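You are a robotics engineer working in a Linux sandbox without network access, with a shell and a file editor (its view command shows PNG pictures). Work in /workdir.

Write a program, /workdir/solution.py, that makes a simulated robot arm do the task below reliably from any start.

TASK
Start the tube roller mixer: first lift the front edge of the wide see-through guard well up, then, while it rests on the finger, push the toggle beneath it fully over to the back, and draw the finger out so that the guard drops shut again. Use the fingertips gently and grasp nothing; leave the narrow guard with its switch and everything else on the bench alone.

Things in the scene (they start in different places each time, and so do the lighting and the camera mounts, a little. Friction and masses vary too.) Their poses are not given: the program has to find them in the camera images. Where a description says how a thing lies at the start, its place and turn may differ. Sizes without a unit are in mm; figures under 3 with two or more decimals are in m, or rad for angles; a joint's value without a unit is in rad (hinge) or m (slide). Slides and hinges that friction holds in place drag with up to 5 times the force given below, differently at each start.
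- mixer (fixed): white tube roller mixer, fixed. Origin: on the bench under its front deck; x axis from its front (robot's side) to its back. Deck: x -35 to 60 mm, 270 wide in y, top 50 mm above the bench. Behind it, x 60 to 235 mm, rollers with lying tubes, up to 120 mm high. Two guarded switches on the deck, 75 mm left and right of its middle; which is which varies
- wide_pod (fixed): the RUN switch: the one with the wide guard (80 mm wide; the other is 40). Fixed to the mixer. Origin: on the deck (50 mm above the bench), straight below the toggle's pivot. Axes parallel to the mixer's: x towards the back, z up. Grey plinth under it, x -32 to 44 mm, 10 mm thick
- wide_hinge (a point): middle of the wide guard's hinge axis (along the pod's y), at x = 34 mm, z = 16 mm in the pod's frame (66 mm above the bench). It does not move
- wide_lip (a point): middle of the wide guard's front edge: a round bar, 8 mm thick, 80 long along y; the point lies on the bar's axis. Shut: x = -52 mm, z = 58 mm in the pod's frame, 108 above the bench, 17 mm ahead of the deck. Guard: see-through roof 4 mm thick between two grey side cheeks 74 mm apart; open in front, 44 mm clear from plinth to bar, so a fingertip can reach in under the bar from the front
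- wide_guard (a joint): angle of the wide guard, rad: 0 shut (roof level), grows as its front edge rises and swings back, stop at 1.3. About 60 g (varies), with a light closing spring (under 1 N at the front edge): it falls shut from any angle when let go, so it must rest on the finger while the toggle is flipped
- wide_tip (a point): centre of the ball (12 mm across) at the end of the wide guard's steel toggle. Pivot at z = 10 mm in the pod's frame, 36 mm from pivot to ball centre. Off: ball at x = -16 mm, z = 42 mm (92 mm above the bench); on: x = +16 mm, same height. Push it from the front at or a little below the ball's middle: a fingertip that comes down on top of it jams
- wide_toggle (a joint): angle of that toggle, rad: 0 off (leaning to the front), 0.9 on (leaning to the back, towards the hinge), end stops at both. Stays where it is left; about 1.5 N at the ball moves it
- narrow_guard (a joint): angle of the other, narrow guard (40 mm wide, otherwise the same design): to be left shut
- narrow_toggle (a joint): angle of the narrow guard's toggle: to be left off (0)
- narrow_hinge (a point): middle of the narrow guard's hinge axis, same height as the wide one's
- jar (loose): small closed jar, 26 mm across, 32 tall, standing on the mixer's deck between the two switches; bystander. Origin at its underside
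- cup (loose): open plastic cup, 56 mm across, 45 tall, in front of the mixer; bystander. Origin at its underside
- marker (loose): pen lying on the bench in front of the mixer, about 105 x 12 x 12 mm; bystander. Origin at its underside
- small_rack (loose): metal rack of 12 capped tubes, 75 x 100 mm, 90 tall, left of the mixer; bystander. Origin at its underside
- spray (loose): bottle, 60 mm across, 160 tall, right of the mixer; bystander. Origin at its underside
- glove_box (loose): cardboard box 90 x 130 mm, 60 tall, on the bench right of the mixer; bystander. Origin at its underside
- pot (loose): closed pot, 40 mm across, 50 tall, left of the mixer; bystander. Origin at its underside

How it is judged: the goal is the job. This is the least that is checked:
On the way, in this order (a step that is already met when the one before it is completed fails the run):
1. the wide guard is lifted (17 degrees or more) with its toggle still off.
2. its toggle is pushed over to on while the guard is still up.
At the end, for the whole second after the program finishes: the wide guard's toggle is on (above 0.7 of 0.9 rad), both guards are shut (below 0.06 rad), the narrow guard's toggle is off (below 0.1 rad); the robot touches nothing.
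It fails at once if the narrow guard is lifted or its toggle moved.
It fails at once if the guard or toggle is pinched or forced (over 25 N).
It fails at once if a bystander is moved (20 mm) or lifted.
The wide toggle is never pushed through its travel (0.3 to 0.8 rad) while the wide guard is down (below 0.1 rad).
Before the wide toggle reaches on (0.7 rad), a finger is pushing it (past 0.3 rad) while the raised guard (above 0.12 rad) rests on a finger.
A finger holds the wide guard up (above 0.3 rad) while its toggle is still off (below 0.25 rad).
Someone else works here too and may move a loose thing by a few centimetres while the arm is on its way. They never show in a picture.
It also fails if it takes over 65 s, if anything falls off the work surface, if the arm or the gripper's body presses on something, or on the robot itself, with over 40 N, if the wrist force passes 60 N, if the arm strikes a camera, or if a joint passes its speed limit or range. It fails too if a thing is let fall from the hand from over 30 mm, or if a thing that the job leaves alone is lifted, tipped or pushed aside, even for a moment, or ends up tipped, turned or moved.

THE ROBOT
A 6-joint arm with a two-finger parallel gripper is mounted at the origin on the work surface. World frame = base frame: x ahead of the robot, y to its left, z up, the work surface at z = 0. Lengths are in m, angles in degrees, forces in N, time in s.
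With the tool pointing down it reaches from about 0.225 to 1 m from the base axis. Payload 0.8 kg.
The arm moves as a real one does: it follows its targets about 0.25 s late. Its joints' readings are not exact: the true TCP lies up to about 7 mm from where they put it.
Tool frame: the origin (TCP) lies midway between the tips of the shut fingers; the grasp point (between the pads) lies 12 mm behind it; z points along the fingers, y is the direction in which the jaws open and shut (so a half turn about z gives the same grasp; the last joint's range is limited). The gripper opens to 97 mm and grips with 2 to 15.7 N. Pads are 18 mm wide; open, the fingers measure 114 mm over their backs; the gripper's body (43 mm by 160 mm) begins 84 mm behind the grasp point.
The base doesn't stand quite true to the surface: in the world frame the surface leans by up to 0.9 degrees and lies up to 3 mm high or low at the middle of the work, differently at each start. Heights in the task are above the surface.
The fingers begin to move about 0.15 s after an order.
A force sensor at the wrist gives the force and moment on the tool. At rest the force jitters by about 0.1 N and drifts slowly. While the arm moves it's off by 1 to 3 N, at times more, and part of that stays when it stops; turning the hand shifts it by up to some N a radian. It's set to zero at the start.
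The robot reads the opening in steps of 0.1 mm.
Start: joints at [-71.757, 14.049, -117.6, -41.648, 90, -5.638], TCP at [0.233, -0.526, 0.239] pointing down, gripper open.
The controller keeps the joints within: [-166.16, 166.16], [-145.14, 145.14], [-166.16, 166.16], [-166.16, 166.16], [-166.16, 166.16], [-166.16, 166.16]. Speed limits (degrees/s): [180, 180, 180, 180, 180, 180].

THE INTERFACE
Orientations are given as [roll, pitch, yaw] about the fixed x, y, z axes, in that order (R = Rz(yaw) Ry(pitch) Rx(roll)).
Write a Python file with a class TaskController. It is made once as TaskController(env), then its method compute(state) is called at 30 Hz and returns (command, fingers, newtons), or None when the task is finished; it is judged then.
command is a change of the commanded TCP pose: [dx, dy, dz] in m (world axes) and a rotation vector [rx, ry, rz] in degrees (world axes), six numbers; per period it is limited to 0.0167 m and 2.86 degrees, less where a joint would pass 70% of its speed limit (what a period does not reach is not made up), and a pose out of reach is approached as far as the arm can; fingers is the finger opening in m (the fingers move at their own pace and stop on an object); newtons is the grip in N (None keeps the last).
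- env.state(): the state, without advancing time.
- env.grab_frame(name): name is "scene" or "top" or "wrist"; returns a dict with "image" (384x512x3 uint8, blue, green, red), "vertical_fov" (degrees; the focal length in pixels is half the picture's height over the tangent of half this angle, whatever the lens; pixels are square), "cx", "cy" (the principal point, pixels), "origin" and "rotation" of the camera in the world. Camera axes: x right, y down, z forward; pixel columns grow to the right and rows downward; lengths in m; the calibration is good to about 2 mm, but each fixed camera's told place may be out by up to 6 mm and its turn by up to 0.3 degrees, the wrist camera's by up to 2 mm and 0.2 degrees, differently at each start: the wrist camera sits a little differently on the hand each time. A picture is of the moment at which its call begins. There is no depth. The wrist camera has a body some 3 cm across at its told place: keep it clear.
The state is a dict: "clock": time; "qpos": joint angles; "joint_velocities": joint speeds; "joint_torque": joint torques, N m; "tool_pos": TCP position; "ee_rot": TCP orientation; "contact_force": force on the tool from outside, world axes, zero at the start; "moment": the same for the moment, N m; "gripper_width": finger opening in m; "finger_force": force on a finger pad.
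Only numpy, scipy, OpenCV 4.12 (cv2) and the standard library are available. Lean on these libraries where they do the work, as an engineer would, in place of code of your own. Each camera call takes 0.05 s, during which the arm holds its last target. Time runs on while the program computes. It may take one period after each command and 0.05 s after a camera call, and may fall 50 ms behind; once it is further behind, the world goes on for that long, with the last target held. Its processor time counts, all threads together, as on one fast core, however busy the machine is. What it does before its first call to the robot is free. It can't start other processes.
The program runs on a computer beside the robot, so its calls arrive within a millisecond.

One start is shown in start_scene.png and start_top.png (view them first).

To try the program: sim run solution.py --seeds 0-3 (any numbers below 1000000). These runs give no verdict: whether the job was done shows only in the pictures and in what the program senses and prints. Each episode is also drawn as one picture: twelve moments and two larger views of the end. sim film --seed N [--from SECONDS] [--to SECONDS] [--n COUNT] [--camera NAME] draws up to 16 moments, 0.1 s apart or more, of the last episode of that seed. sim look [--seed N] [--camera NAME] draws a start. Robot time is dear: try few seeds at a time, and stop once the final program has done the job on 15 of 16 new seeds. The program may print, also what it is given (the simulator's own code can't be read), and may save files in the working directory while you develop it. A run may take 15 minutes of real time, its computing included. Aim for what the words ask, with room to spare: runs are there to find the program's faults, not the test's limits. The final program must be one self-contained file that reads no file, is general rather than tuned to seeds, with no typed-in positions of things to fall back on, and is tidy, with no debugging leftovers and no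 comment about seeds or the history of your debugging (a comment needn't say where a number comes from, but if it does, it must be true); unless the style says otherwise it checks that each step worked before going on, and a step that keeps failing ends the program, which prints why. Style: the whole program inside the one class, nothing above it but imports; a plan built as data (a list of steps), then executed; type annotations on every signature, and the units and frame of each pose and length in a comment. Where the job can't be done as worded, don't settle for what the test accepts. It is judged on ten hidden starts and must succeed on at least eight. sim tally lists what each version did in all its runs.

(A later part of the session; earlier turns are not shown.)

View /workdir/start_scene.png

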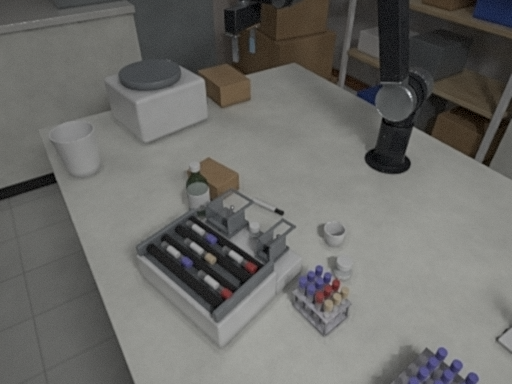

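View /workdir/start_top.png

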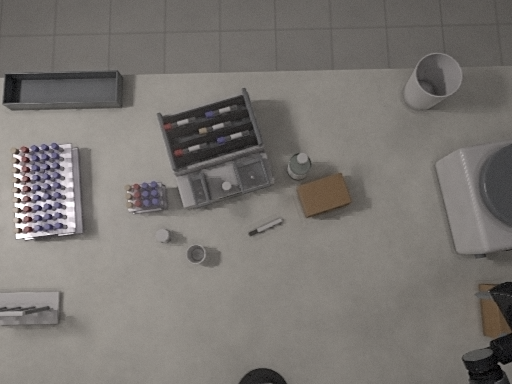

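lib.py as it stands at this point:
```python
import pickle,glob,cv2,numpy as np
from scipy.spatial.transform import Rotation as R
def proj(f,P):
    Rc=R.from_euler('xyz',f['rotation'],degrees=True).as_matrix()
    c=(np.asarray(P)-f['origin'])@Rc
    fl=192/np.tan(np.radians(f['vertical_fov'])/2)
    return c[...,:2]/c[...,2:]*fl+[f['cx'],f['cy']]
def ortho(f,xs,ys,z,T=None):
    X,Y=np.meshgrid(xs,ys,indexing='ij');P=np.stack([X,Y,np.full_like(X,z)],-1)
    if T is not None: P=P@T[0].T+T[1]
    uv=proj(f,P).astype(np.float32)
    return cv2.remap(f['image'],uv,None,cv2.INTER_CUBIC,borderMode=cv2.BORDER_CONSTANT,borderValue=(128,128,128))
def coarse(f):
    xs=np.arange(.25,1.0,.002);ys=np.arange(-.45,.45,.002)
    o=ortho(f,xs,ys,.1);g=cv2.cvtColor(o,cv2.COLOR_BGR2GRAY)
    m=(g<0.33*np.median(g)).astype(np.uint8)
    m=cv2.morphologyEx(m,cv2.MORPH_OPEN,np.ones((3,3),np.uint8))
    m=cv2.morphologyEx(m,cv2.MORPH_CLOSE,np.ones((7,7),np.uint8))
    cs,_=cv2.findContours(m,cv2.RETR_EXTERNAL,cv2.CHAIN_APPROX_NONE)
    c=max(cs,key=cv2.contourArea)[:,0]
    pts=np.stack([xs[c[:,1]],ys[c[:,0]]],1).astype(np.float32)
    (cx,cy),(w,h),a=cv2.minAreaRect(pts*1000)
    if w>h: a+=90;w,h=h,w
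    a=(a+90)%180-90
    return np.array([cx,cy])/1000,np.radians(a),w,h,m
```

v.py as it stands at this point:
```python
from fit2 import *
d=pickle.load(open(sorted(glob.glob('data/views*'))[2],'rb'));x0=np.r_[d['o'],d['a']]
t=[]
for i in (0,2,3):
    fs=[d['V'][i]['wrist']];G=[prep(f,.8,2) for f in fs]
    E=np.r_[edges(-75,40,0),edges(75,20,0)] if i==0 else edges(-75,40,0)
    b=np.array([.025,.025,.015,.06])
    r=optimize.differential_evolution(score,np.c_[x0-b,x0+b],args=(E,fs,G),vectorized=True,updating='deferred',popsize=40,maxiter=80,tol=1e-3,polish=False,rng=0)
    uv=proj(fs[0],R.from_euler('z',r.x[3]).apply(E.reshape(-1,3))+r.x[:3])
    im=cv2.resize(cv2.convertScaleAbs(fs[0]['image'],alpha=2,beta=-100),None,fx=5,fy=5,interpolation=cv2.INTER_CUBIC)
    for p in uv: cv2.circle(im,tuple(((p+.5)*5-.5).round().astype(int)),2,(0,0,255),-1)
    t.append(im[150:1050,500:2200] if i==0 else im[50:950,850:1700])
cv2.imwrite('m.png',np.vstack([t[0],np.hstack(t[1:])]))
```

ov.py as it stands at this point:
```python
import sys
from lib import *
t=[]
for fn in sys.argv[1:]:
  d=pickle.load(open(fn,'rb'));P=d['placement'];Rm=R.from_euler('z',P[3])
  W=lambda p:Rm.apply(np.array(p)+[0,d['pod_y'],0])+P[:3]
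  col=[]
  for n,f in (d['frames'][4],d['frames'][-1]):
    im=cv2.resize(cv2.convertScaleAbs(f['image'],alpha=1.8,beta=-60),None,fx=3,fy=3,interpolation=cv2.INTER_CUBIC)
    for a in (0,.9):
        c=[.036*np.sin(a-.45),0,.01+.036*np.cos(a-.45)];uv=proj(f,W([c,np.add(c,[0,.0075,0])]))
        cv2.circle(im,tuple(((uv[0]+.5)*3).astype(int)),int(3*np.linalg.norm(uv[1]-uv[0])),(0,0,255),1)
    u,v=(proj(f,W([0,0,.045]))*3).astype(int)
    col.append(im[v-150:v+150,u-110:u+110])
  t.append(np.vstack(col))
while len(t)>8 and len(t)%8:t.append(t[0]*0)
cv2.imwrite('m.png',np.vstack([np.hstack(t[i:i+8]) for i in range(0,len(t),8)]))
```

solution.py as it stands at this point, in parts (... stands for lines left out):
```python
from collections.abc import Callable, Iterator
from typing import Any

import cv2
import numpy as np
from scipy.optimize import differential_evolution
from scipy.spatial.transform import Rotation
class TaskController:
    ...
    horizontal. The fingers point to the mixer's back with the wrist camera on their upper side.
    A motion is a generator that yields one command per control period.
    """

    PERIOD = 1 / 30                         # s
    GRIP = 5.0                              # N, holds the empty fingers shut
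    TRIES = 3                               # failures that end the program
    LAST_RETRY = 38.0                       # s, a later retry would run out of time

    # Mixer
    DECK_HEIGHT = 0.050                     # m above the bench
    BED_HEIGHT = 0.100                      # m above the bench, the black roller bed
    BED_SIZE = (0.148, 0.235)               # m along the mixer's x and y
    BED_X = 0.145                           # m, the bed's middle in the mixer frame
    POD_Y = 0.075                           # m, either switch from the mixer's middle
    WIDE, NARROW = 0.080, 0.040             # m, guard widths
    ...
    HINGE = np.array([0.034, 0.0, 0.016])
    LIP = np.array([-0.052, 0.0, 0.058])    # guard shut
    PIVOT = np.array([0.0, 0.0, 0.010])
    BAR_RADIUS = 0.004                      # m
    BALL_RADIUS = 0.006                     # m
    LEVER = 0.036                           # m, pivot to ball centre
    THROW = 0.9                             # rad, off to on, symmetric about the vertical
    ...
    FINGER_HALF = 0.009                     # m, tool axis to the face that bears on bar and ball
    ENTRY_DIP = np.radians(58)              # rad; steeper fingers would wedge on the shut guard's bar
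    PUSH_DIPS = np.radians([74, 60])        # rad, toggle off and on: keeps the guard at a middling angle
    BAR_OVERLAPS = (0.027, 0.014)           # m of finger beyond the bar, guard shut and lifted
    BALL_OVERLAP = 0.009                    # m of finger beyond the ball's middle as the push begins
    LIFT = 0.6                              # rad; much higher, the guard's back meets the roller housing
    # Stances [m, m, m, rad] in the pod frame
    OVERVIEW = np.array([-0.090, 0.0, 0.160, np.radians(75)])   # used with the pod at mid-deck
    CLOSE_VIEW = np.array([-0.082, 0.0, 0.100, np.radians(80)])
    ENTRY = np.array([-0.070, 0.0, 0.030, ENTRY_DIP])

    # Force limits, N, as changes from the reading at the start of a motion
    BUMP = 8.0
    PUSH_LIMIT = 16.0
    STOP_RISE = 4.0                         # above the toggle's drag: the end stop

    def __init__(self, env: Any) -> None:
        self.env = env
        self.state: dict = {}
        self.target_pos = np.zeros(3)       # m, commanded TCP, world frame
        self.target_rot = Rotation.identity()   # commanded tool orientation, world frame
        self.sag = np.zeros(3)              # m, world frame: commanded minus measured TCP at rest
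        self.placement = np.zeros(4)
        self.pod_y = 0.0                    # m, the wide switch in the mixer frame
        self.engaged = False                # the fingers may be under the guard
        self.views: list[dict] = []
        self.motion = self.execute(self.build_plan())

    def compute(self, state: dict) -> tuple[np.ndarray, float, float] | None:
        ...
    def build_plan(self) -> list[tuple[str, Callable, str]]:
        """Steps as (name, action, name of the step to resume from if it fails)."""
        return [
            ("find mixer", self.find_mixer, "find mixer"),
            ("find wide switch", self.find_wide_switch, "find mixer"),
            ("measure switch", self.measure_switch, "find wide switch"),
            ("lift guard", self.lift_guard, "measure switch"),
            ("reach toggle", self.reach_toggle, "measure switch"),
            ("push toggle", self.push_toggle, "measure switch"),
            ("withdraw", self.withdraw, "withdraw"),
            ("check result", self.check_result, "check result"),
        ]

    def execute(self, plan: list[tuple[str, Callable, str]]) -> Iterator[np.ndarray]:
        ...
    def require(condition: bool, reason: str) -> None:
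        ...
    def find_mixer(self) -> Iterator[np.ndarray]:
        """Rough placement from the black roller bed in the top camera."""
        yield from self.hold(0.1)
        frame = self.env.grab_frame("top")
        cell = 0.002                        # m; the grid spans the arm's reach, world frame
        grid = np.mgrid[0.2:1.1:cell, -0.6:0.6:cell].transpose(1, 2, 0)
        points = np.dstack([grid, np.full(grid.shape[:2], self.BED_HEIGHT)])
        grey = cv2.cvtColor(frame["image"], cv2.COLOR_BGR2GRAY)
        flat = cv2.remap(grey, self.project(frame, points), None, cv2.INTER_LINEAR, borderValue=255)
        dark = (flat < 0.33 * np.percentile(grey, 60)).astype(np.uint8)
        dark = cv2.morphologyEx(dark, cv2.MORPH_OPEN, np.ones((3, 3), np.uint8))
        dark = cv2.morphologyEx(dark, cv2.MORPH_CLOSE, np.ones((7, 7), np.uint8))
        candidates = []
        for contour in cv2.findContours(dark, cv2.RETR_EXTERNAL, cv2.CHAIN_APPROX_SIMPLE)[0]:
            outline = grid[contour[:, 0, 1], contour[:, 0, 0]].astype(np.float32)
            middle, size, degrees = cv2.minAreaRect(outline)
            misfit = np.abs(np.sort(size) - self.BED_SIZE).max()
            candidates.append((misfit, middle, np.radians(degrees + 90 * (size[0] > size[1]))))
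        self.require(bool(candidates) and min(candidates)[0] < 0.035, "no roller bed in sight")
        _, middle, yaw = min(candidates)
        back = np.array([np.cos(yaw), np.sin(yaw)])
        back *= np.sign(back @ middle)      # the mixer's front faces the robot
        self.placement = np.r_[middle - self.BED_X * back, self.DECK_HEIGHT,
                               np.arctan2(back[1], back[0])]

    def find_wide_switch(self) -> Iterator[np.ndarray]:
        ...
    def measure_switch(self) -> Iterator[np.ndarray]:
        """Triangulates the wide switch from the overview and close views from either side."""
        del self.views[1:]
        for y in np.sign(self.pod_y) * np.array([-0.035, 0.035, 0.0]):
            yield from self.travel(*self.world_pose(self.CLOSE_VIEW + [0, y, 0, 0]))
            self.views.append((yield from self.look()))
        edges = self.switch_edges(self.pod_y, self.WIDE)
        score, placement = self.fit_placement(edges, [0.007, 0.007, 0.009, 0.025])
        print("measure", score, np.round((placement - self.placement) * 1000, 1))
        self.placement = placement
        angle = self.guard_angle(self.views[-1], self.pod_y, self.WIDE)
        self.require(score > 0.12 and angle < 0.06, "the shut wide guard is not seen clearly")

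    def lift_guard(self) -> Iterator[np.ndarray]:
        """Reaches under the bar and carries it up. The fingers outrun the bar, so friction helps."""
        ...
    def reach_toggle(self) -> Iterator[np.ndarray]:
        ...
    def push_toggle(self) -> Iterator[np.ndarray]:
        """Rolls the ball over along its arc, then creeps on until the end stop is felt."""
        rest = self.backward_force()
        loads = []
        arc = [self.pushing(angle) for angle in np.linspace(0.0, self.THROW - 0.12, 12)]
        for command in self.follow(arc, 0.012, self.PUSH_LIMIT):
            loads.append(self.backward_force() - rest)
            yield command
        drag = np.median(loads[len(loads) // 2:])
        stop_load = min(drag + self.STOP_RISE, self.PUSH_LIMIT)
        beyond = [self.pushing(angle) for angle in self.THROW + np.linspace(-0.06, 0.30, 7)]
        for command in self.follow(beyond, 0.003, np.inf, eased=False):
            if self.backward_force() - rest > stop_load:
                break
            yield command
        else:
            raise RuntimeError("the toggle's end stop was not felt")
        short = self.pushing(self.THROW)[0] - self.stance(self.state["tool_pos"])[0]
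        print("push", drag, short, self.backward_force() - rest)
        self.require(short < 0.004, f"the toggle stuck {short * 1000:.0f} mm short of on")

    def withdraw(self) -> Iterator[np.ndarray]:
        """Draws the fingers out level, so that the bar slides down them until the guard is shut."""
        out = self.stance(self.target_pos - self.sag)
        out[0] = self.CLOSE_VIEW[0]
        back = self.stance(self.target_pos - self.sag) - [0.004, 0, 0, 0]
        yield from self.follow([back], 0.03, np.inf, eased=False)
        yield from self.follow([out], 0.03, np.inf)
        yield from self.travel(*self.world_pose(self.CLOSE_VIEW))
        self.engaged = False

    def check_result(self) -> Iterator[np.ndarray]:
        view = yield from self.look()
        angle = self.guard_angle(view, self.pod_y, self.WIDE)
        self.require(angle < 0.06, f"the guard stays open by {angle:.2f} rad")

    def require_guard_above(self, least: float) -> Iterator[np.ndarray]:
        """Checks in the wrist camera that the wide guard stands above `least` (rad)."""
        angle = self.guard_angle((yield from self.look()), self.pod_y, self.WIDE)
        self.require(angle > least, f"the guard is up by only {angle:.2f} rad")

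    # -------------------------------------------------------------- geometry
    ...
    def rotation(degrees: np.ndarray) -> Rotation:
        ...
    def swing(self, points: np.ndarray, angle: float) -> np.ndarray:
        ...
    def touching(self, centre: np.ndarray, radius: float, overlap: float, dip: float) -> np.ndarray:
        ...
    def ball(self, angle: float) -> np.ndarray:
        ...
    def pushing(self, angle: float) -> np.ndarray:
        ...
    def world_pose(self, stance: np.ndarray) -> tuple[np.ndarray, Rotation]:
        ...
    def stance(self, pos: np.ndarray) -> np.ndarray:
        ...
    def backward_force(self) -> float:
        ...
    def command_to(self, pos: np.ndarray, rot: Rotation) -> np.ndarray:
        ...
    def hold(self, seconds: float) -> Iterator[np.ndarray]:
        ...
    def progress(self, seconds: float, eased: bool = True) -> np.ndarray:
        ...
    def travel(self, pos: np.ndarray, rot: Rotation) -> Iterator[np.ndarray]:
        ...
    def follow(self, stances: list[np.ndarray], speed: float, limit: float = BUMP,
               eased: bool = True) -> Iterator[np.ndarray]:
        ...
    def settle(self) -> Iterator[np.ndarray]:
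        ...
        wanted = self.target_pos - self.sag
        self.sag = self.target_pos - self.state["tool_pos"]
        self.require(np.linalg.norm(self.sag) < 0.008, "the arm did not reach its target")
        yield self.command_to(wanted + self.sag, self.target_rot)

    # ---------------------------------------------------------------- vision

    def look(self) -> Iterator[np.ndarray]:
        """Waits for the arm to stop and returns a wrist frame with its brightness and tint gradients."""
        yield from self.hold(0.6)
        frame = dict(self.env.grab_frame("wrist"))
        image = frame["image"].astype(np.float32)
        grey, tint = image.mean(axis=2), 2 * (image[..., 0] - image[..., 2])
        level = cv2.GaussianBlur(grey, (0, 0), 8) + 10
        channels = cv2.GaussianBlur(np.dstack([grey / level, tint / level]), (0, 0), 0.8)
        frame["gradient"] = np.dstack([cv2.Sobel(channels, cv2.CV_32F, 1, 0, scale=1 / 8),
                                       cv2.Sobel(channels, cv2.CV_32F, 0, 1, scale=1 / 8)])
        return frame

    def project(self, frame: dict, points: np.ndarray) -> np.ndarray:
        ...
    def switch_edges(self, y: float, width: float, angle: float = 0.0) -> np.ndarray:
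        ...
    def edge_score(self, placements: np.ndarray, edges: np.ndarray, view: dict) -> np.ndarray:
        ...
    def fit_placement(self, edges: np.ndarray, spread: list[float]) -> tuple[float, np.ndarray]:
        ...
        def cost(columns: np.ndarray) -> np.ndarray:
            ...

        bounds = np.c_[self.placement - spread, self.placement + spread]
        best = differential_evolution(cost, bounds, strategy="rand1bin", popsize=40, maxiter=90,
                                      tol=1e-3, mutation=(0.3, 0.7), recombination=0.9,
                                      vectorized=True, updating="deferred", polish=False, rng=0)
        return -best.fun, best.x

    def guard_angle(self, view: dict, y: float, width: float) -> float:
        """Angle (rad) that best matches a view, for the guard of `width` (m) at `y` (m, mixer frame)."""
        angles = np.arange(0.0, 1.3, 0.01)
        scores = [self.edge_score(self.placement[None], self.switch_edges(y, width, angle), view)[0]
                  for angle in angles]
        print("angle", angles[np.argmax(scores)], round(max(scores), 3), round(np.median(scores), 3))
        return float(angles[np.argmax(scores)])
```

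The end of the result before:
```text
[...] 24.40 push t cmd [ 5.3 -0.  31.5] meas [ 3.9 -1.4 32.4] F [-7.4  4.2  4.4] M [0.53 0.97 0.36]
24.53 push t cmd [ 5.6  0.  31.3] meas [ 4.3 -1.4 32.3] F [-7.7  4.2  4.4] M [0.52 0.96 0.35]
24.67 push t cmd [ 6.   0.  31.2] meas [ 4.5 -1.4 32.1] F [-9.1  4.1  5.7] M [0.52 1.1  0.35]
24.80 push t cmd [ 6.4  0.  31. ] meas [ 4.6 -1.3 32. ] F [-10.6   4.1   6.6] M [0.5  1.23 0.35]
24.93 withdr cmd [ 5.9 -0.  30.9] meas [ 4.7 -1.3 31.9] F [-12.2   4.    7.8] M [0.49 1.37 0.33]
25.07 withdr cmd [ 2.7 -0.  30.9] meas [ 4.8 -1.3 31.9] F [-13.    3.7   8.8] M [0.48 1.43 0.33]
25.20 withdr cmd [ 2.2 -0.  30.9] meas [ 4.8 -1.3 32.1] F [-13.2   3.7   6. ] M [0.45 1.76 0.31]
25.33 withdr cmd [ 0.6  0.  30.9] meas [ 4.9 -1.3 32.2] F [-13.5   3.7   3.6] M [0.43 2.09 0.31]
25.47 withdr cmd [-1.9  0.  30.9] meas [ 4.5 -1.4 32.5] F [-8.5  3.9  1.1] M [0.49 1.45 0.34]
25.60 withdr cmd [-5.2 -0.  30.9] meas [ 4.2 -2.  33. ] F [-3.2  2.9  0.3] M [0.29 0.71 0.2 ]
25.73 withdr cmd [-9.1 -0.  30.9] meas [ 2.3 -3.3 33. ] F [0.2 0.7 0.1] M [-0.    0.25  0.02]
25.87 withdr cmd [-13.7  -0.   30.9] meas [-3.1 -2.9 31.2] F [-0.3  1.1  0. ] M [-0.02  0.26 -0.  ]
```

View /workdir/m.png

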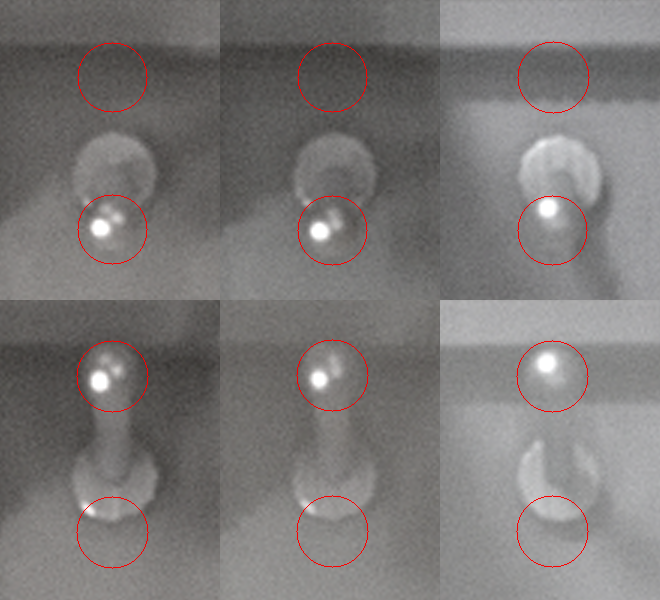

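```bash
cd /workdir; python - <<'E'
s=open('solution.py').read()
def rep(a,b):
    global s
    assert s.count(a)==1,a
    s=s.replace(a,b)
rep("import Callable, Iterator","import Callable, Generator, Iterator")
rep("def look(self) -> Iterator[np.ndarray]:","def look(self) -> Generator[np.ndarray, None, dict]:")
rep("LAST_RETRY = 38.0 ","LAST_RETRY = 37.0 ")
rep("PUSH_LIMIT = 16.0\n    STOP_RISE = 4.0 ","PUSH_LIMIT = 17.0\n    STOP_RISE = 3.5 ")
rep('''        self.views: list[dict] = []
''','''        self.drag = 0.0                     # N, largest steady force met in moving the toggle
        self.views: list[dict] = []
        self.ball_look: np.ndarray | None = None    # the ball as first seen, toggle off
''')
rep('''            ("check result", self.check_result, "check result"),
''','''            ("check guard shut", self.check_guard_shut, "check guard shut"),
            ("check toggle on", self.check_toggle_on, "measure switch"),
''')
i=s.index("        dark = (flat <");j=s.index("        self.require(bool(candidates)")
s=s[:i]+'''        candidates = []
        for threshold in np.linspace(0.2, 0.4, 5) * np.percentile(grey, 60):
            dark = (flat < threshold).astype(np.uint8)
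            dark = cv2.morphologyEx(dark, cv2.MORPH_OPEN, np.ones((3, 3), np.uint8))
            dark = cv2.morphologyEx(dark, cv2.MORPH_CLOSE, np.ones((7, 7), np.uint8))
            for contour in cv2.findContours(dark, cv2.RETR_EXTERNAL, cv2.CHAIN_APPROX_SIMPLE)[0]:
                outline = grid[contour[:, 0, 1], contour[:, 0, 0]].astype(np.float32)
                middle, size, degrees = cv2.minAreaRect(outline)
                misfit = np.abs(np.sort(size) - self.BED_SIZE).sum()
                candidates.append((misfit, middle, np.radians(degrees + 90 * (size[0] > size[1]))))
'''+s[j:]
rep('''        self.require(score > 0.12 and angle < 0.06, "the shut wide guard is not seen clearly")
''','''        self.require(score > 0.12 and angle < 0.06, "the shut wide guard is not seen clearly")
        if self.ball_look is None:
            self.ball_look = self.ball_patch(self.views[-1], 0.0)
''')
rep("self.follow(arc, 0.012, self.PUSH_LIMIT)","self.follow(arc, 0.010, self.PUSH_LIMIT)")
rep('''        drag = np.median(loads[len(loads) // 2:])
        stop_load = min(drag + self.STOP_RISE, self.PUSH_LIMIT)
''','''        self.drag = max(self.drag, float(np.median(loads[len(loads) // 2:])))
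        stop_load = min(self.drag + self.STOP_RISE, self.PUSH_LIMIT)
''')
rep("beyond, 0.003,","beyond, 0.0022,")
rep('print("push", drag,','print("push", self.drag,')
i=s.index("        out = self.stance(self.target_pos - self.sag)");j=s.index("        yield from self.travel(*self.world_pose(self.CLOSE_VIEW))\n        self.engaged")
s=s[:i]+'''        here = self.stance(self.target_pos - self.sag)
        yield from self.follow([here - [0.005, 0, 0, 0]], 0.04, np.inf, eased=False)
        yield from self.follow([np.r_[self.CLOSE_VIEW[0], here[1:]]], 0.03, np.inf)
'''+s[j:]
i=s.index("    def check_result");j=s.index("    def require_guard_above")
s=s[:i]+'''    def check_guard_shut(self) -> Iterator[np.ndarray]:
        angle = self.guard_angle((yield from self.look()))
        self.require(angle < 0.06, f"the guard stays open by {angle:.2f} rad")

    def check_toggle_on(self) -> Iterator[np.ndarray]:
        angle = self.toggle_angle((yield from self.look()))
        self.require(angle > self.THROW - 0.1, f"the toggle is seen at only {angle:.2f} rad")

'''+s[j:]
s=s.replace("self.guard_angle(self.views[-1], self.pod_y, self.WIDE)","self.guard_angle(self.views[-1])").replace("self.guard_angle((yield from self.look()), self.pod_y, self.WIDE)","self.guard_angle((yield from self.look()))")
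i=s.index("    def guard_angle")
s=s[:i]+'''    def guard_angle(self, view: dict) -> float:
        """Angle (rad) of the wide guard that best matches a view."""
        angles = np.arange(0.0, 1.0, 0.01)
        models = [self.switch_edges(self.pod_y, self.WIDE, angle) for angle in angles]
        scores = [self.edge_score(self.placement[None], edges, view)[0] for edges in models]
        print("angle", angles[np.argmax(scores)].round(2), round(max(scores), 3), round(np.median(scores), 3))
        return float(angles[np.argmax(scores)])

    def ball_patch(self, view: dict, angle: float) -> np.ndarray:
        """The part of a view in which the ball lies if the toggle is at `angle` (rad)."""
        centre, _ = self.world_pose(np.r_[self.ball(angle), 0.0])
        grey = cv2.cvtColor(view["image"], cv2.COLOR_BGR2GRAY)
        return cv2.getRectSubPix(grey, (17, 17), self.project(view, centre).tolist())

    def toggle_angle(self, view: dict) -> float:
        """Angle (rad) along the toggle's arc at which the ball and its glint are found again."""
        angles = np.arange(0.0, self.THROW + 0.1, 0.01)
        scores = [cv2.matchTemplate(self.ball_patch(view, angle), self.ball_look,
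                                    cv2.TM_CCOEFF_NORMED)[0, 0] for angle in angles]
        print("toggle", angles[np.argmax(scores)].round(2), round(max(scores), 2), round(max(scores[:70]), 2))
        return float(angles[np.argmax(scores)])
'''
open('solution.py','w').write(s)
E
cat solution.py shim.py > dev.py; sim run dev.py --seeds 3-7
```

```bash
cd /workdir; mkdir -p looks; for s in $(seq 100 139); do p=$(sim look --seed $s --camera top | awk '{print $2}'); mv $p looks/$s.png; done
cat > v.py <<'E'
from lib import *
from solution import TaskController
class Env:
    def grab_frame(s,n): return s.f
t=[]
for fn in sorted(glob.glob('looks/*')):
    e=Env();e.f=dict(image=cv2.imread(fn),vertical_fov=48.7822,cx=256.8,cy=197.4,origin=np.array([.35,0,1.233]),rotation=[-170.5,0,-90])
    c=TaskController(e);list(c.find_mixer());P=c.placement;print(fn,P.round(3))
    t.append(ortho(e.f,np.arange(.28,-.2,-.002),np.arange(.24,-.24,-.002),.1,(R.from_euler('z',P[3]).as_matrix(),np.r_[P[:2],0]))[:240,:240])
cv2.imwrite('m2.png',np.vstack([np.hstack(t[i:i+8]) for i in range(0,40,8)]))
E
python v.py
```

View /workdir/m2.png

```text
seed 3: ran (29.99 s, 1.31 s of it while the program computed)
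  peaks (forces smoothed over 0.04 s; joint_speed as a share of its limit): {'wrist_N': 10.24, 'joint_speed': 0.4}
  printed:
    layout (np.float64(0.2175850123167038), array([ 0.58326647, -0.01903195,  0.05399663,  0.4375777 ]), -0.075) (np.float64(0.1656377911567688), array([ 0.59170912, -0.03733861,  0.05404173,  0.43530686]), 0.075)
    measure 0.21132932603359222 [ 0.2  0.9 -1.7 -1.1]
    angle 0.0 0.223 0.105
    angle 0.6 0.164 0.098
    angle 0.34 0.19 0.09
    push 5.156716842406523 0.00018207674878221655 8.995673625582224
    angle 0.0 0.222 0.099
    toggle 0.85 0.98 0.55
    done: toggle on, guard shut
    data/run_0.584_-0.018.pkl
seed 4: ran (30.67 s, 0.98 s of it while the program computed)
  peaks (forces smoothed over 0.04 s; joint_speed as a share of its limit): {'wrist_N': 13.63, 'joint_speed': 0.53}
  printed:
    layout (np.float64(0.26173242926597595), array([ 0.64726978, -0.07602346,  0.05331044, -0.6031977 ]), -0.075) (np.float64(0.2035389542579651), array([ 0.63569338, -0.09267988,  0.05354667, -0.60359383]), 0.075)
    measure 0.2748842239379883 [-0.2  0.5  1.5  2.1]
    angle 0.0 0.268 0.1
    angle 0.6 0.254 0.107
    angle 0.34 0.289 0.106
    push 6.615144092007186 0.0013242443620873376 10.483968578344513
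    angle 0.0 0.266 0.094
    toggle 0.84 0.96 0.5
    done: toggle on, guard shut
    data/run_0.647_-0.076.pkl
seed 5: ran (30.52 s, 0.93 s of it while the program computed)
  peaks (forces smoothed over 0.04 s; joint_speed as a share of its limit): {'wrist_N': 13.96, 'joint_speed': 0.59}
  printed:
    layout (np.float64(0.20401279628276825), array([ 0.59872278, -0.05301023,  0.05346692,  0.02391239]), 0.075) (np.float64(0.16627897322177887), array([ 0.59858554, -0.032957  ,  0.05314338,  0.02265452]), -0.075)
    measure 0.21448136866092682 [-0.3 -0.2  0.5 -2.2]
    angle 0.0 0.211 0.106
    angle 0.62 0.192 0.103
    angle 0.36 0.206 0.091
    push 5.795993124653631 0.0022828449413077436 9.539836890018556
    angle 0.0 0.21 0.1
    toggle 0.83 0.97 0.43
    done: toggle on, guard shut
    data/run_0.598_-0.053.pkl
seed 6: ran (31.5 s, 0.85 s of it while the program computed)
  peaks (forces smoothed over 0.04 s; joint_speed as a share of its limit): {'wrist_N': 12.61, 'joint_speed': 0.59}
  printed:
    layout (np.float64(0.2624478340148926), array([ 0.58100243,  0.022166  ,  0.05742001, -0.03503463]), 0.075) (np.float64(0.19721806049346924), array([ 0.58181803,  0.0423029 ,  0.05734608, -0.03471888]), -0.075)
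    measure 0.28326869010925293 [ 0.3  0.  -0.9  3.8]
    angle 0.0 0.286 0.106
    angle 0.59 0.269 0.103
    angle 0.32 0.278 0.095
    push 6.533525227743182 0.0004805930992246039 10.326681812782983
    angle 0.0 0.284 0.105
    toggle 0.83 0.93 0.54
    done: toggle on, guard shut
    data/run_0.581_0.022.pkl
seed 7: ran (31.14 s, 0.96 s of it while the program computed)
  peaks (forces smoothed over 0.04 s; joint_speed as a share of its limit): {'wrist_N': 9.79, 'joint_speed': 0.52}
  printed:
    layout (np.float64(0.2674529254436493), array([0.65811507, 0.08757437, 0.05847646, 0.12199455]), -0.075) (np.float64(0.2089986652135849), array([0.66054567, 0.06791412, 0.05833439, 0.12089468]), 0.075)
    measure 0.2760023772716522 [ 0.6 -0.7 -3.1 -0.7]
    angle 0.0 0.285 0.106
    angle 0.59 0.257 0.101
    angle 0.33 0.26 0.101
    push 3.0898812566024207 0.0009353742185283565 6.889308109042934
    angle 0.0 0.284 0.099
    toggle 0.84 0.98 0.47
    done: toggle on, guard shut
    data/run_0.659_0.087.pkl
seed 3 drawn, picture: /workdir/pics/film_22_3.png
seed 4 drawn, picture: /workdir/pics/film_22_4.png
seed 5 drawn, picture: /workdir/pics/film_22_5.png
seed 6 drawn, picture: /workdir/pics/film_22_6.png
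seed 7 drawn, picture: /workdir/pics/film_22_7.png
5 run
```

```text
looks/100.png [ 0.573  0.093  0.05  -0.142]
looks/101.png [ 0.609 -0.149  0.05  -0.353]
looks/102.png [ 0.545 -0.     0.05  -0.111]
looks/103.png [0.553 0.045 0.05  0.548]
looks/104.png [ 0.673  0.019  0.05  -0.381]
looks/105.png [0.604 0.144 0.05  0.121]
looks/106.png [ 0.673 -0.075  0.05  -0.133]
looks/107.png [ 0.659 -0.026  0.05  -0.111]
looks/108.png [0.623 0.01  0.05  0.567]
looks/109.png [0.615 0.064 0.05  0.142]
looks/110.png [0.618 0.071 0.05  0.253]
looks/111.png [ 0.506 -0.064  0.05   0.135]
looks/112.png [ 0.668 -0.103  0.05  -0.297]
looks/113.png [ 0.531 -0.151  0.05  -0.042]
looks/114.png [ 0.657 -0.195  0.05  -0.041]
looks/115.png [0.649 0.107 0.05  0.764]
Traceback (most recent call last):
  File "/workdir/v.py", line 8, in <module>
    c=TaskController(e);list(c.find_mixer());P=c.placement;print(fn,P.round(3))
                        ~~~~^^^^^^^^^^^^^^^^
  File "/workdir/solution.py", line 146, in find_mixer
    self.require(bool(candidates) and min(candidates)[0] < 0.035, "no roller bed in sight")
    ~~~~~~~~~~~~^^^^^^^^^^^^^^^^^^^^^^^^^^^^^^^^^^^^^^^^^^^^^^^^^^^^^^^^^^^^^^^^^^^^^^^^^^^
  File "/workdir/solution.py", line 123, in require
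    raise RuntimeError(reason)
RuntimeError: no roller bed in sight
```

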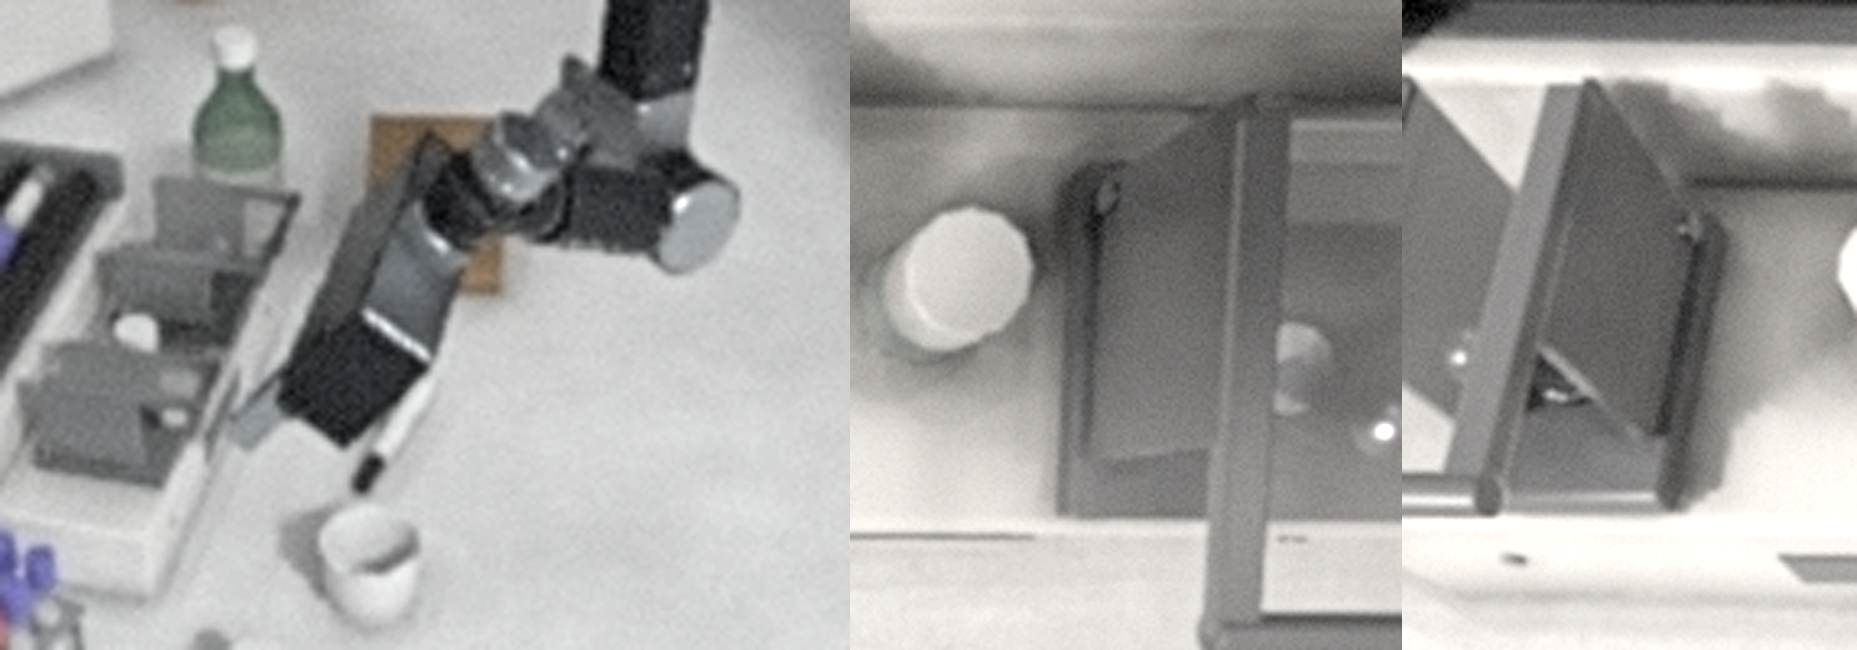

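```bash
cd /workdir; python ov.py data/run_*; cat > v.py <<'E'
from lib import *
from solution import TaskController
class Env:
    def grab_frame(s,n): return s.f
t=[]
for fn in sorted(glob.glob('looks/*')):
    e=Env();e.f=dict(image=cv2.imread(fn),vertical_fov=48.7822,cx=256.8,cy=197.4,origin=np.array([.35,0,1.233]),rotation=[-170.5,0,-90])
    c=TaskController(e)
    try: list(c.find_mixer())
    except RuntimeError: print('FAIL',fn); cv2.imwrite('fail.png',cv2.resize(e.f['image'],None,fx=2.5,fy=2.5,interpolation=cv2.INTER_CUBIC))
    P=c.placement
    t.append(ortho(e.f,np.arange(.28,-.2,-.002),np.arange(.24,-.24,-.002),.1,(R.from_euler('z',P[3]).as_matrix(),np.r_[P[:2],0]))[:240,:240])
cv2.imwrite('m2.png',np.vstack([np.hstack(t[i:i+8]) for i in range(0,40,8)]))
E
python v.py; python -c "
import cv2;cv2.imwrite('fail.png',cv2.resize(cv2.imread('looks/116.png'),None,fx=2.5,fy=2.5,interpolation=cv2.INTER_CUBIC))"
```

View /workdir/m.png

View /workdir/m2.png

View /workdir/fail.png

```text
FAIL looks/116.png
```

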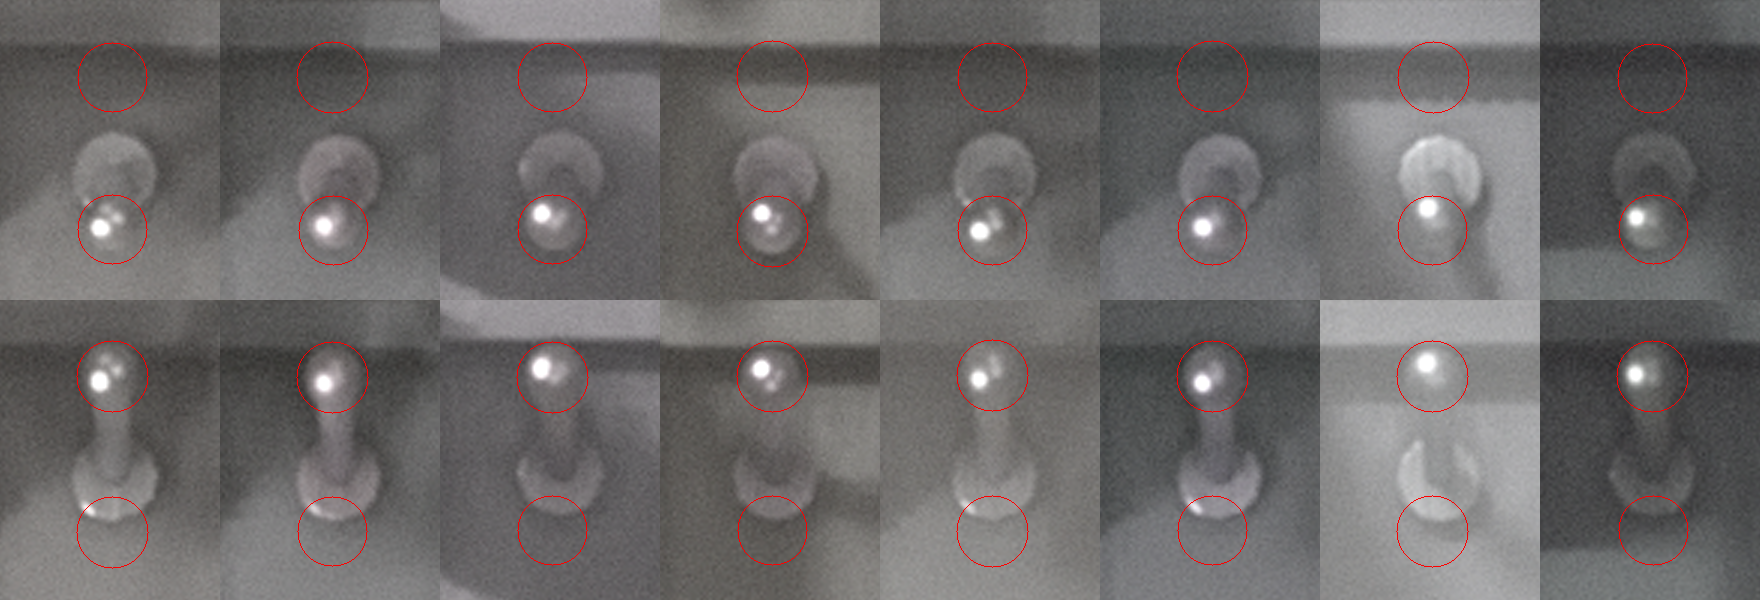

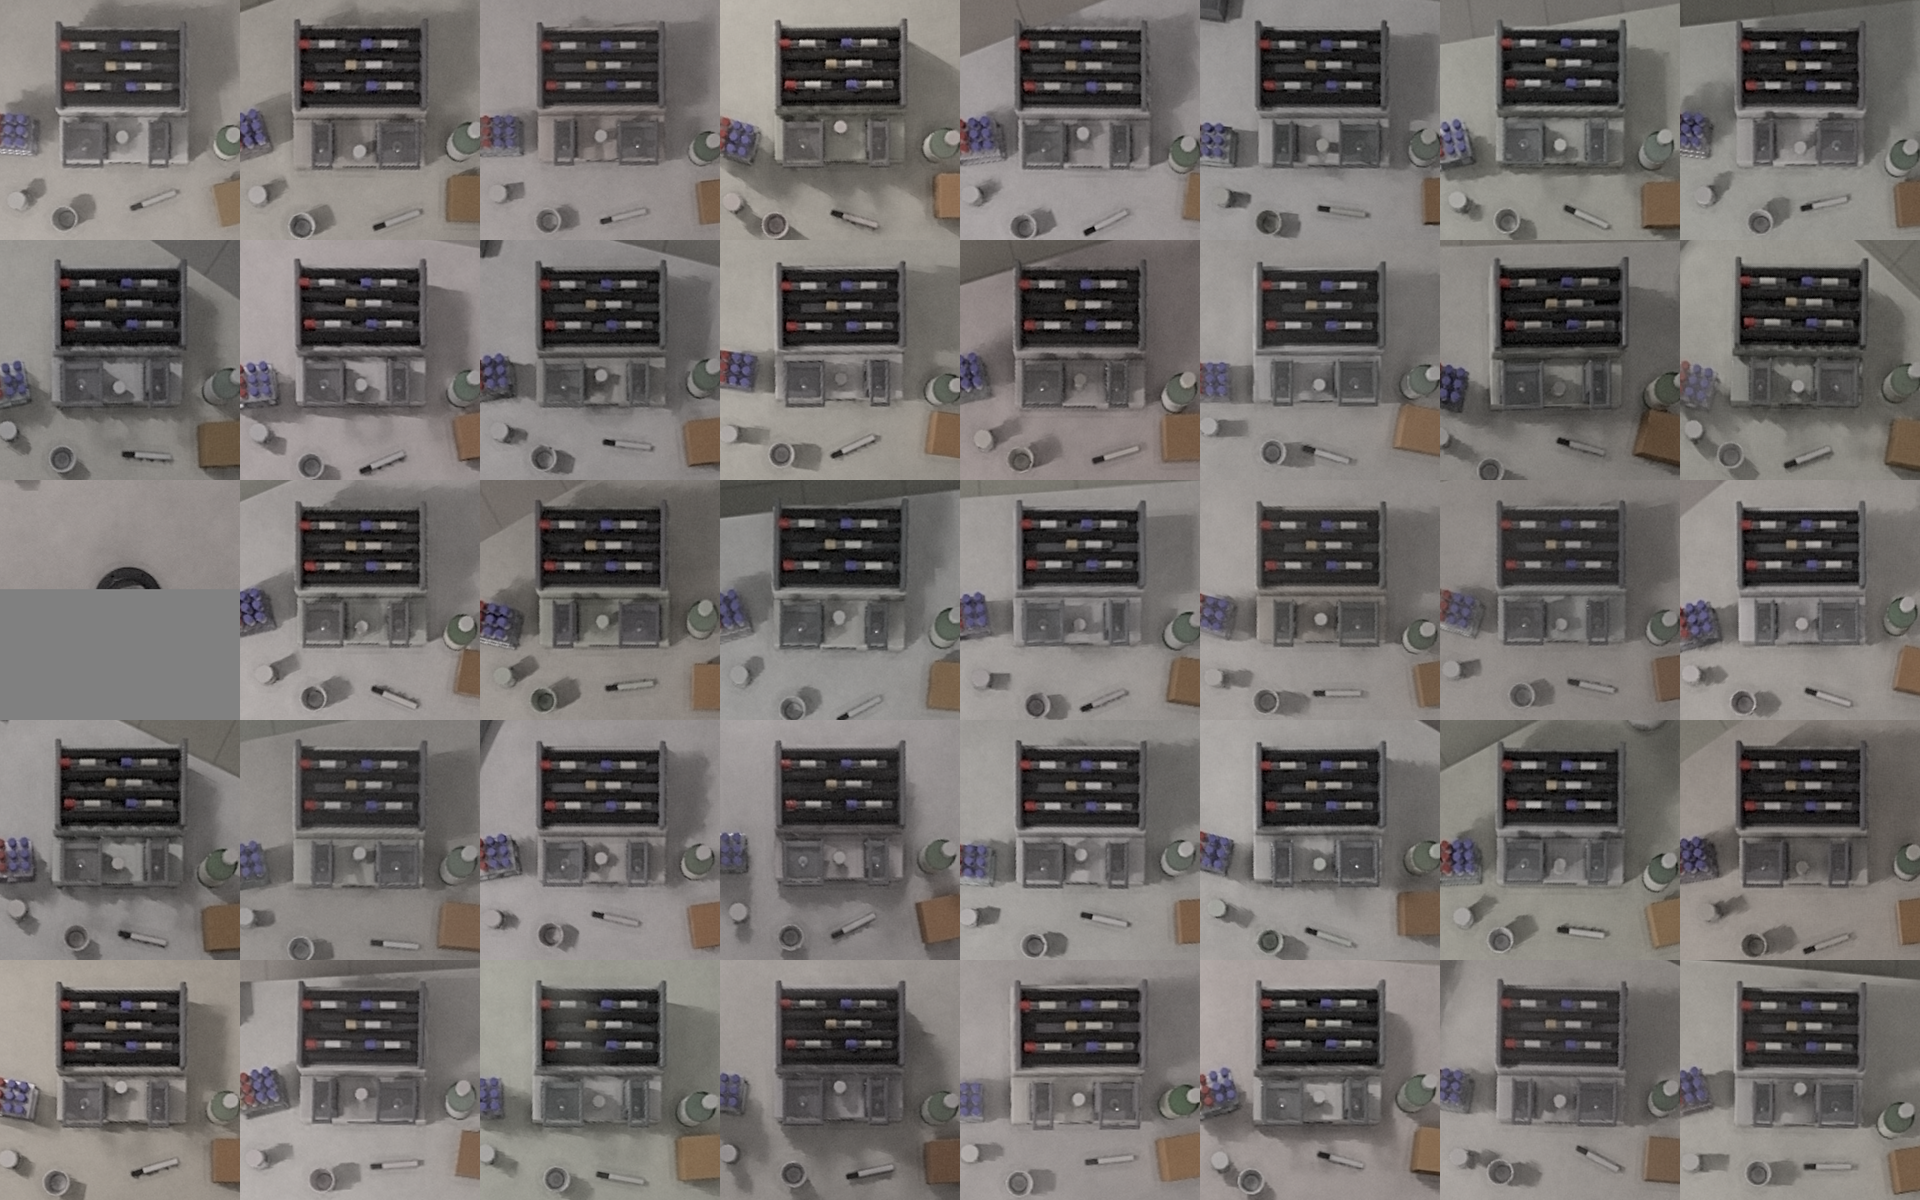

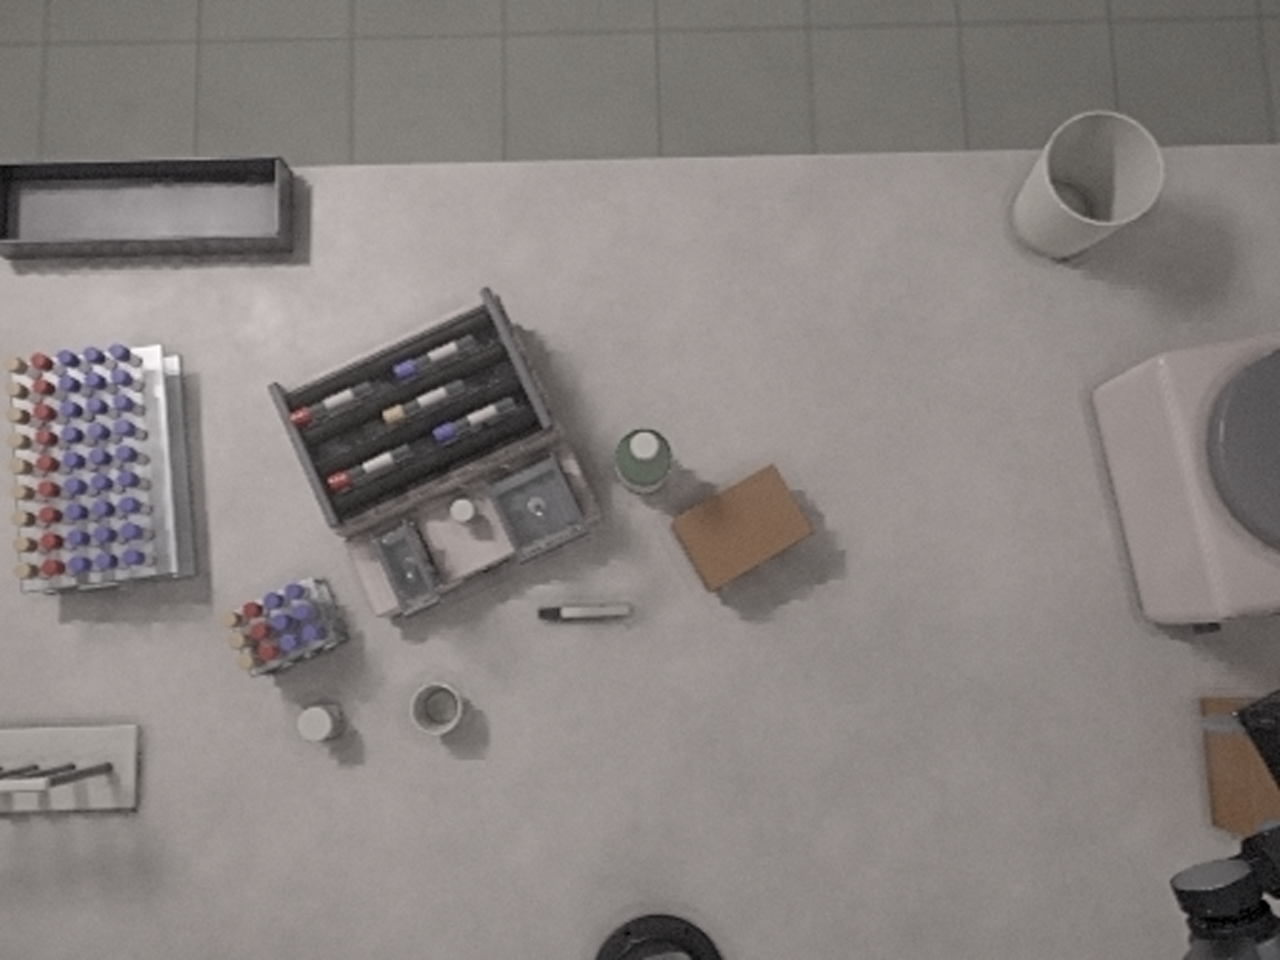

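```bash
cd /workdir; cat > dist.py <<'E'
from lib import *
from scipy import optimize, ndimage
# straightness of the roller's front edge, near the top of the wrist picture
for fn in sorted(glob.glob('data/views*')):
    d=pickle.load(open(fn,'rb'))
    for vi in (0,2,5):
        f=d['V'][vi]['wrist'];g=cv2.GaussianBlur(cv2.cvtColor(f['image'],cv2.COLOR_BGR2GRAY).astype(np.float32),(0,0),1)
        gy=np.gradient(g,axis=0);pts=[]
        for u in range(2,510,2):
            col=g[:70,u];k=np.where(col<38)[0]
            if len(k)>8 and k[-1]<64:
                a=k[-1]-3;v=a+np.argmax(gy[a:a+7,u]);y=gy[v-1:v+2,u];pts.append((u,v+.5*(y[0]-y[2])/(y[0]-2*y[1]+y[2]+1e-9)))
        p=np.array(pts)
        if len(p)<60: continue
        x=(p[:,0]-f['cx'])/346;y=(p[:,1]-f['cy'])/346
        r=optimize.least_squares(lambda q:346*(q[0]+q[1]*x+q[2]*x*x-y),[np.median(y),0,0],loss='cauchy',f_scale=.2)
        print(fn,vi,len(p),'k1~',round(r.x[2]/r.x[0],3),'res',np.median(abs(r.fun)).round(2))
E
python dist.py
cat > dist2.py <<'E'
from lib import *
from solution import TaskController as T
from scipy import optimize
import io,contextlib
for fn in sorted(glob.glob('data/run*')):
    d=pickle.load(open(fn,'rb'));c=T(None);c.placement=d['placement'];c.pod_y=d['pod_y']
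    class E:
        def grab_frame(s,n): return s.f
    c.env=E();V=[]
    for n,f in d['frames'][1:]:
        c.env.f=f;g=c.look()
        try:
            while 1: next(g)
        except StopIteration as e: V.append(e.value)
    def mk(k):
        def pr(frame,P):
            l=(P-frame['origin'])@c.rotation(frame['rotation']).as_matrix();q=l[...,:2]/l[...,2:]
            return (192/np.tan(np.radians(frame['vertical_fov'])/2)*q*(1+k*(q*q).sum(-1,keepdims=True))+[frame['cx'],frame['cy']]).astype(np.float32)
        return pr
    Ed=c.switch_edges(c.pod_y,.08);En=c.switch_edges(-c.pod_y,.04);out=[]
    for k in (.0,-.04,-.08,-.12,-.16):
        c.project=mk(k);c.views=V[:4];c.placement=d['placement'];s,P=c.fit_placement(Ed,[.004,.004,.008,.02]);c.placement=P
        c.ball_look=c.ball_patch(V[3],0)
        with contextlib.redirect_stdout(io.StringIO()): a=c.toggle_angle(V[-1])
        dp=R.from_euler('z',-P[3]).apply(P[:3]-d['placement'][:3])*1e3
        out.append(f"k{k}: {s:.4f} t{a:.2f} dx{dp[0]:.1f} dz{dp[2]:.1f}")
    print(' | '.join(out))
E
python dist2.py
```

```text
data/views_0.563_-0.130.pkl 0 143 k1~ 0.005 res 0.19
data/views_0.563_-0.130.pkl 2 146 k1~ 0.001 res 0.11
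data/views_0.563_-0.130.pkl 5 160 k1~ 0.006 res 0.16
data/views_0.630_0.043.pkl 0 147 k1~ 0.006 res 0.1
data/views_0.630_0.043.pkl 2 157 k1~ 0.004 res 0.21
data/views_0.630_0.043.pkl 5 158 k1~ -0.052 res 0.2
data/views_0.644_0.075.pkl 0 136 k1~ -0.009 res 0.16
data/views_0.644_0.075.pkl 5 101 k1~ -0.0 res 0.14
k0.0: 0.2744 t0.85 dx0.0 dz-0.0 | k-0.04: 0.2722 t0.86 dx0.1 dz1.5 | k-0.08: 0.2681 t0.86 dx0.1 dz2.9 | k-0.12: 0.2625 t0.86 dx0.2 dz4.1 | k-0.16: 0.2588 t0.88 dx0.2 dz3.7
k0.0: 0.2832 t0.83 dx0.0 dz0.0 | k-0.04: 0.2811 t0.84 dx-0.1 dz0.5 | k-0.08: 0.2788 t0.84 dx-0.0 dz2.3 | k-0.12: 0.2744 t0.85 dx0.0 dz3.4 | k-0.16: 0.2691 t0.85 dx-0.0 dz4.5
k0.0: 0.2114 t0.85 dx-0.0 dz0.0 | k-0.04: 0.2092 t0.85 dx0.2 dz3.7 | k-0.08: 0.2060 t0.85 dx0.3 dz5.3 | k-0.12: 0.2020 t0.85 dx-0.2 dz6.2 | k-0.16: 0.1976 t0.86 dx0.2 dz7.1
k0.0: 0.2145 t0.83 dx0.1 dz-0.1 | k-0.04: 0.2139 t0.83 dx0.3 dz2.0 | k-0.08: 0.2088 t0.83 dx0.5 dz3.7 | k-0.12: 0.2040 t0.84 dx0.5 dz3.7 | k-0.16: 0.2022 t0.84 dx0.6 dz5.4
k0.0: 0.2803 t0.89 dx0.0 dz0.1 | k-0.04: 0.2783 t0.89 dx0.1 dz1.3 | k-0.08: 0.2750 t0.89 dx0.1 dz2.7 | k-0.12: 0.2698 t0.90 dx0.3 dz4.2 | k-0.16: 0.2638 t0.90 dx0.3 dz5.5
k0.0: 0.2749 t0.83 dx0.0 dz0.0 | k-0.04: 0.2718 t0.84 dx0.1 dz1.5 | k-0.08: 0.2669 t0.84 dx0.0 dz1.6 | k-0.12: 0.2618 t0.85 dx0.1 dz3.3 | k-0.16: 0.2563 t0.85 dx0.2 dz4.3
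k0.0: 0.1920 t0.84 dx-0.0 dz-0.1 | k-0.04: 0.1903 t0.84 dx-0.1 dz1.7 | k-0.08: 0.1881 t0.84 dx-0.2 dz3.5 | k-0.12: 0.1840 t0.84 dx-0.1 dz4.9 | k-0.16: 0.1805 t0.85 dx0.0 dz5.9
k0.0: 0.2760 t0.84 dx-0.1 dz0.2 | k-0.04: 0.2731 t0.84 dx-0.0 dz1.4 | k-0.08: 0.2681 t0.84 dx0.1 dz2.9 | k-0.12: 0.2620 t0.83 dx0.0 dz6.3 | k-0.16: 0.2558 t0.85 dx0.2 dz4.6
```

```bash
cd /workdir; python - <<'E'
s=open('dist2.py').read()
i=s.index("    def mk(k)")
s=s[:i]+'''    Ed=c.switch_edges(c.pod_y,.08);P0=d['placement'];o=[]
    for v in (V[3],V[-1]):
        c.placement=P0;c.views=[v];sc,c.placement=c.fit_placement(Ed,[.004,.004,1e-4,.01])
        o.append((R.from_euler('z',-P0[3]).apply(c.placement[:3]-P0[:3])*1e3).round(1))
        if v is V[3]: c.ball_look=c.ball_patch(v,0)
    print(fn,o,end=' ');c.toggle_angle(V[-1])
    q=np.array([s['qpos'] for _,s,_ in d['log']]);print('    joints',q.min(0).round(),q.max(0).round())
'''
open('dist3.py','w').write(s)
E
python dist3.py
```

```text
data/run_0.553_-0.138.pkl [array([ 0.1, -0.1,  0.1]), array([ 0.3, -0.2,  0.1])] toggle 0.85 0.98 0.42
    joints [ -72.   -3. -150. -136.   75.   -6.] [ -11.   48. -113.  -33.   90.   34.]
data/run_0.581_0.022.pkl [array([ 0.3,  0.2, -0.1]), array([-0. ,  0.1, -0.1])] toggle 0.83 0.92 0.53
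    joints [ -72.   -7. -145. -131.   86.  -10.] [  10.   46. -113.  -33.   93.   11.]
data/run_0.584_-0.018.pkl [array([-0. ,  0.1, -0. ]), array([ 0.1,  0.1, -0.1])] toggle 0.85 0.98 0.55
    joints [ -72.   -3. -137. -109.   90.  -49.] [ -17.   42. -113.  -33.  115.   -6.]
data/run_0.598_-0.053.pkl [array([-0.1,  0.1,  0.1]), array([ 0.2,  0.2, -0. ])] toggle 0.83 0.97 0.43
    joints [ -72.   -4. -145. -131.   90.  -14.] [  -0.   46. -113.  -33.   94.   -2.]
data/run_0.624_0.034.pkl [array([-0.1, -0.2,  0.1]), array([ 0.1, -0.1,  0.1])] toggle 0.88 0.97 0.42
    joints [ -72.   -5. -143. -127.   80.   -6.] [   4.   45. -113.  -33.   91.   25.]
data/run_0.647_-0.076.pkl [array([-0.3,  0.2, -0.1]), array([ 0.8, -0.9, -0.1])] toggle 0.84 0.84 0.37
    joints [ -72.   -1. -139. -122.   78.   -6.] [  -5.   45. -113.  -33.   91.   29.]
data/run_0.657_0.060.pkl [array([-0.2,  0.3, -0.1]), array([-0.2, -0.1,  0.1])] toggle 0.84 0.97 0.61
    joints [ -72.   -5. -138. -124.   85.   -6.] [   5.   46. -113.  -33.   92.   17.]
data/run_0.659_0.087.pkl [array([0.1, 0. , 0.1]), array([-0.1,  0. ,  0.1])] toggle 0.84 0.98 0.46
    joints [ -72.   -4. -135. -119.   90.  -16.] [   2.   45. -113.  -33.   98.   -5.]
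```

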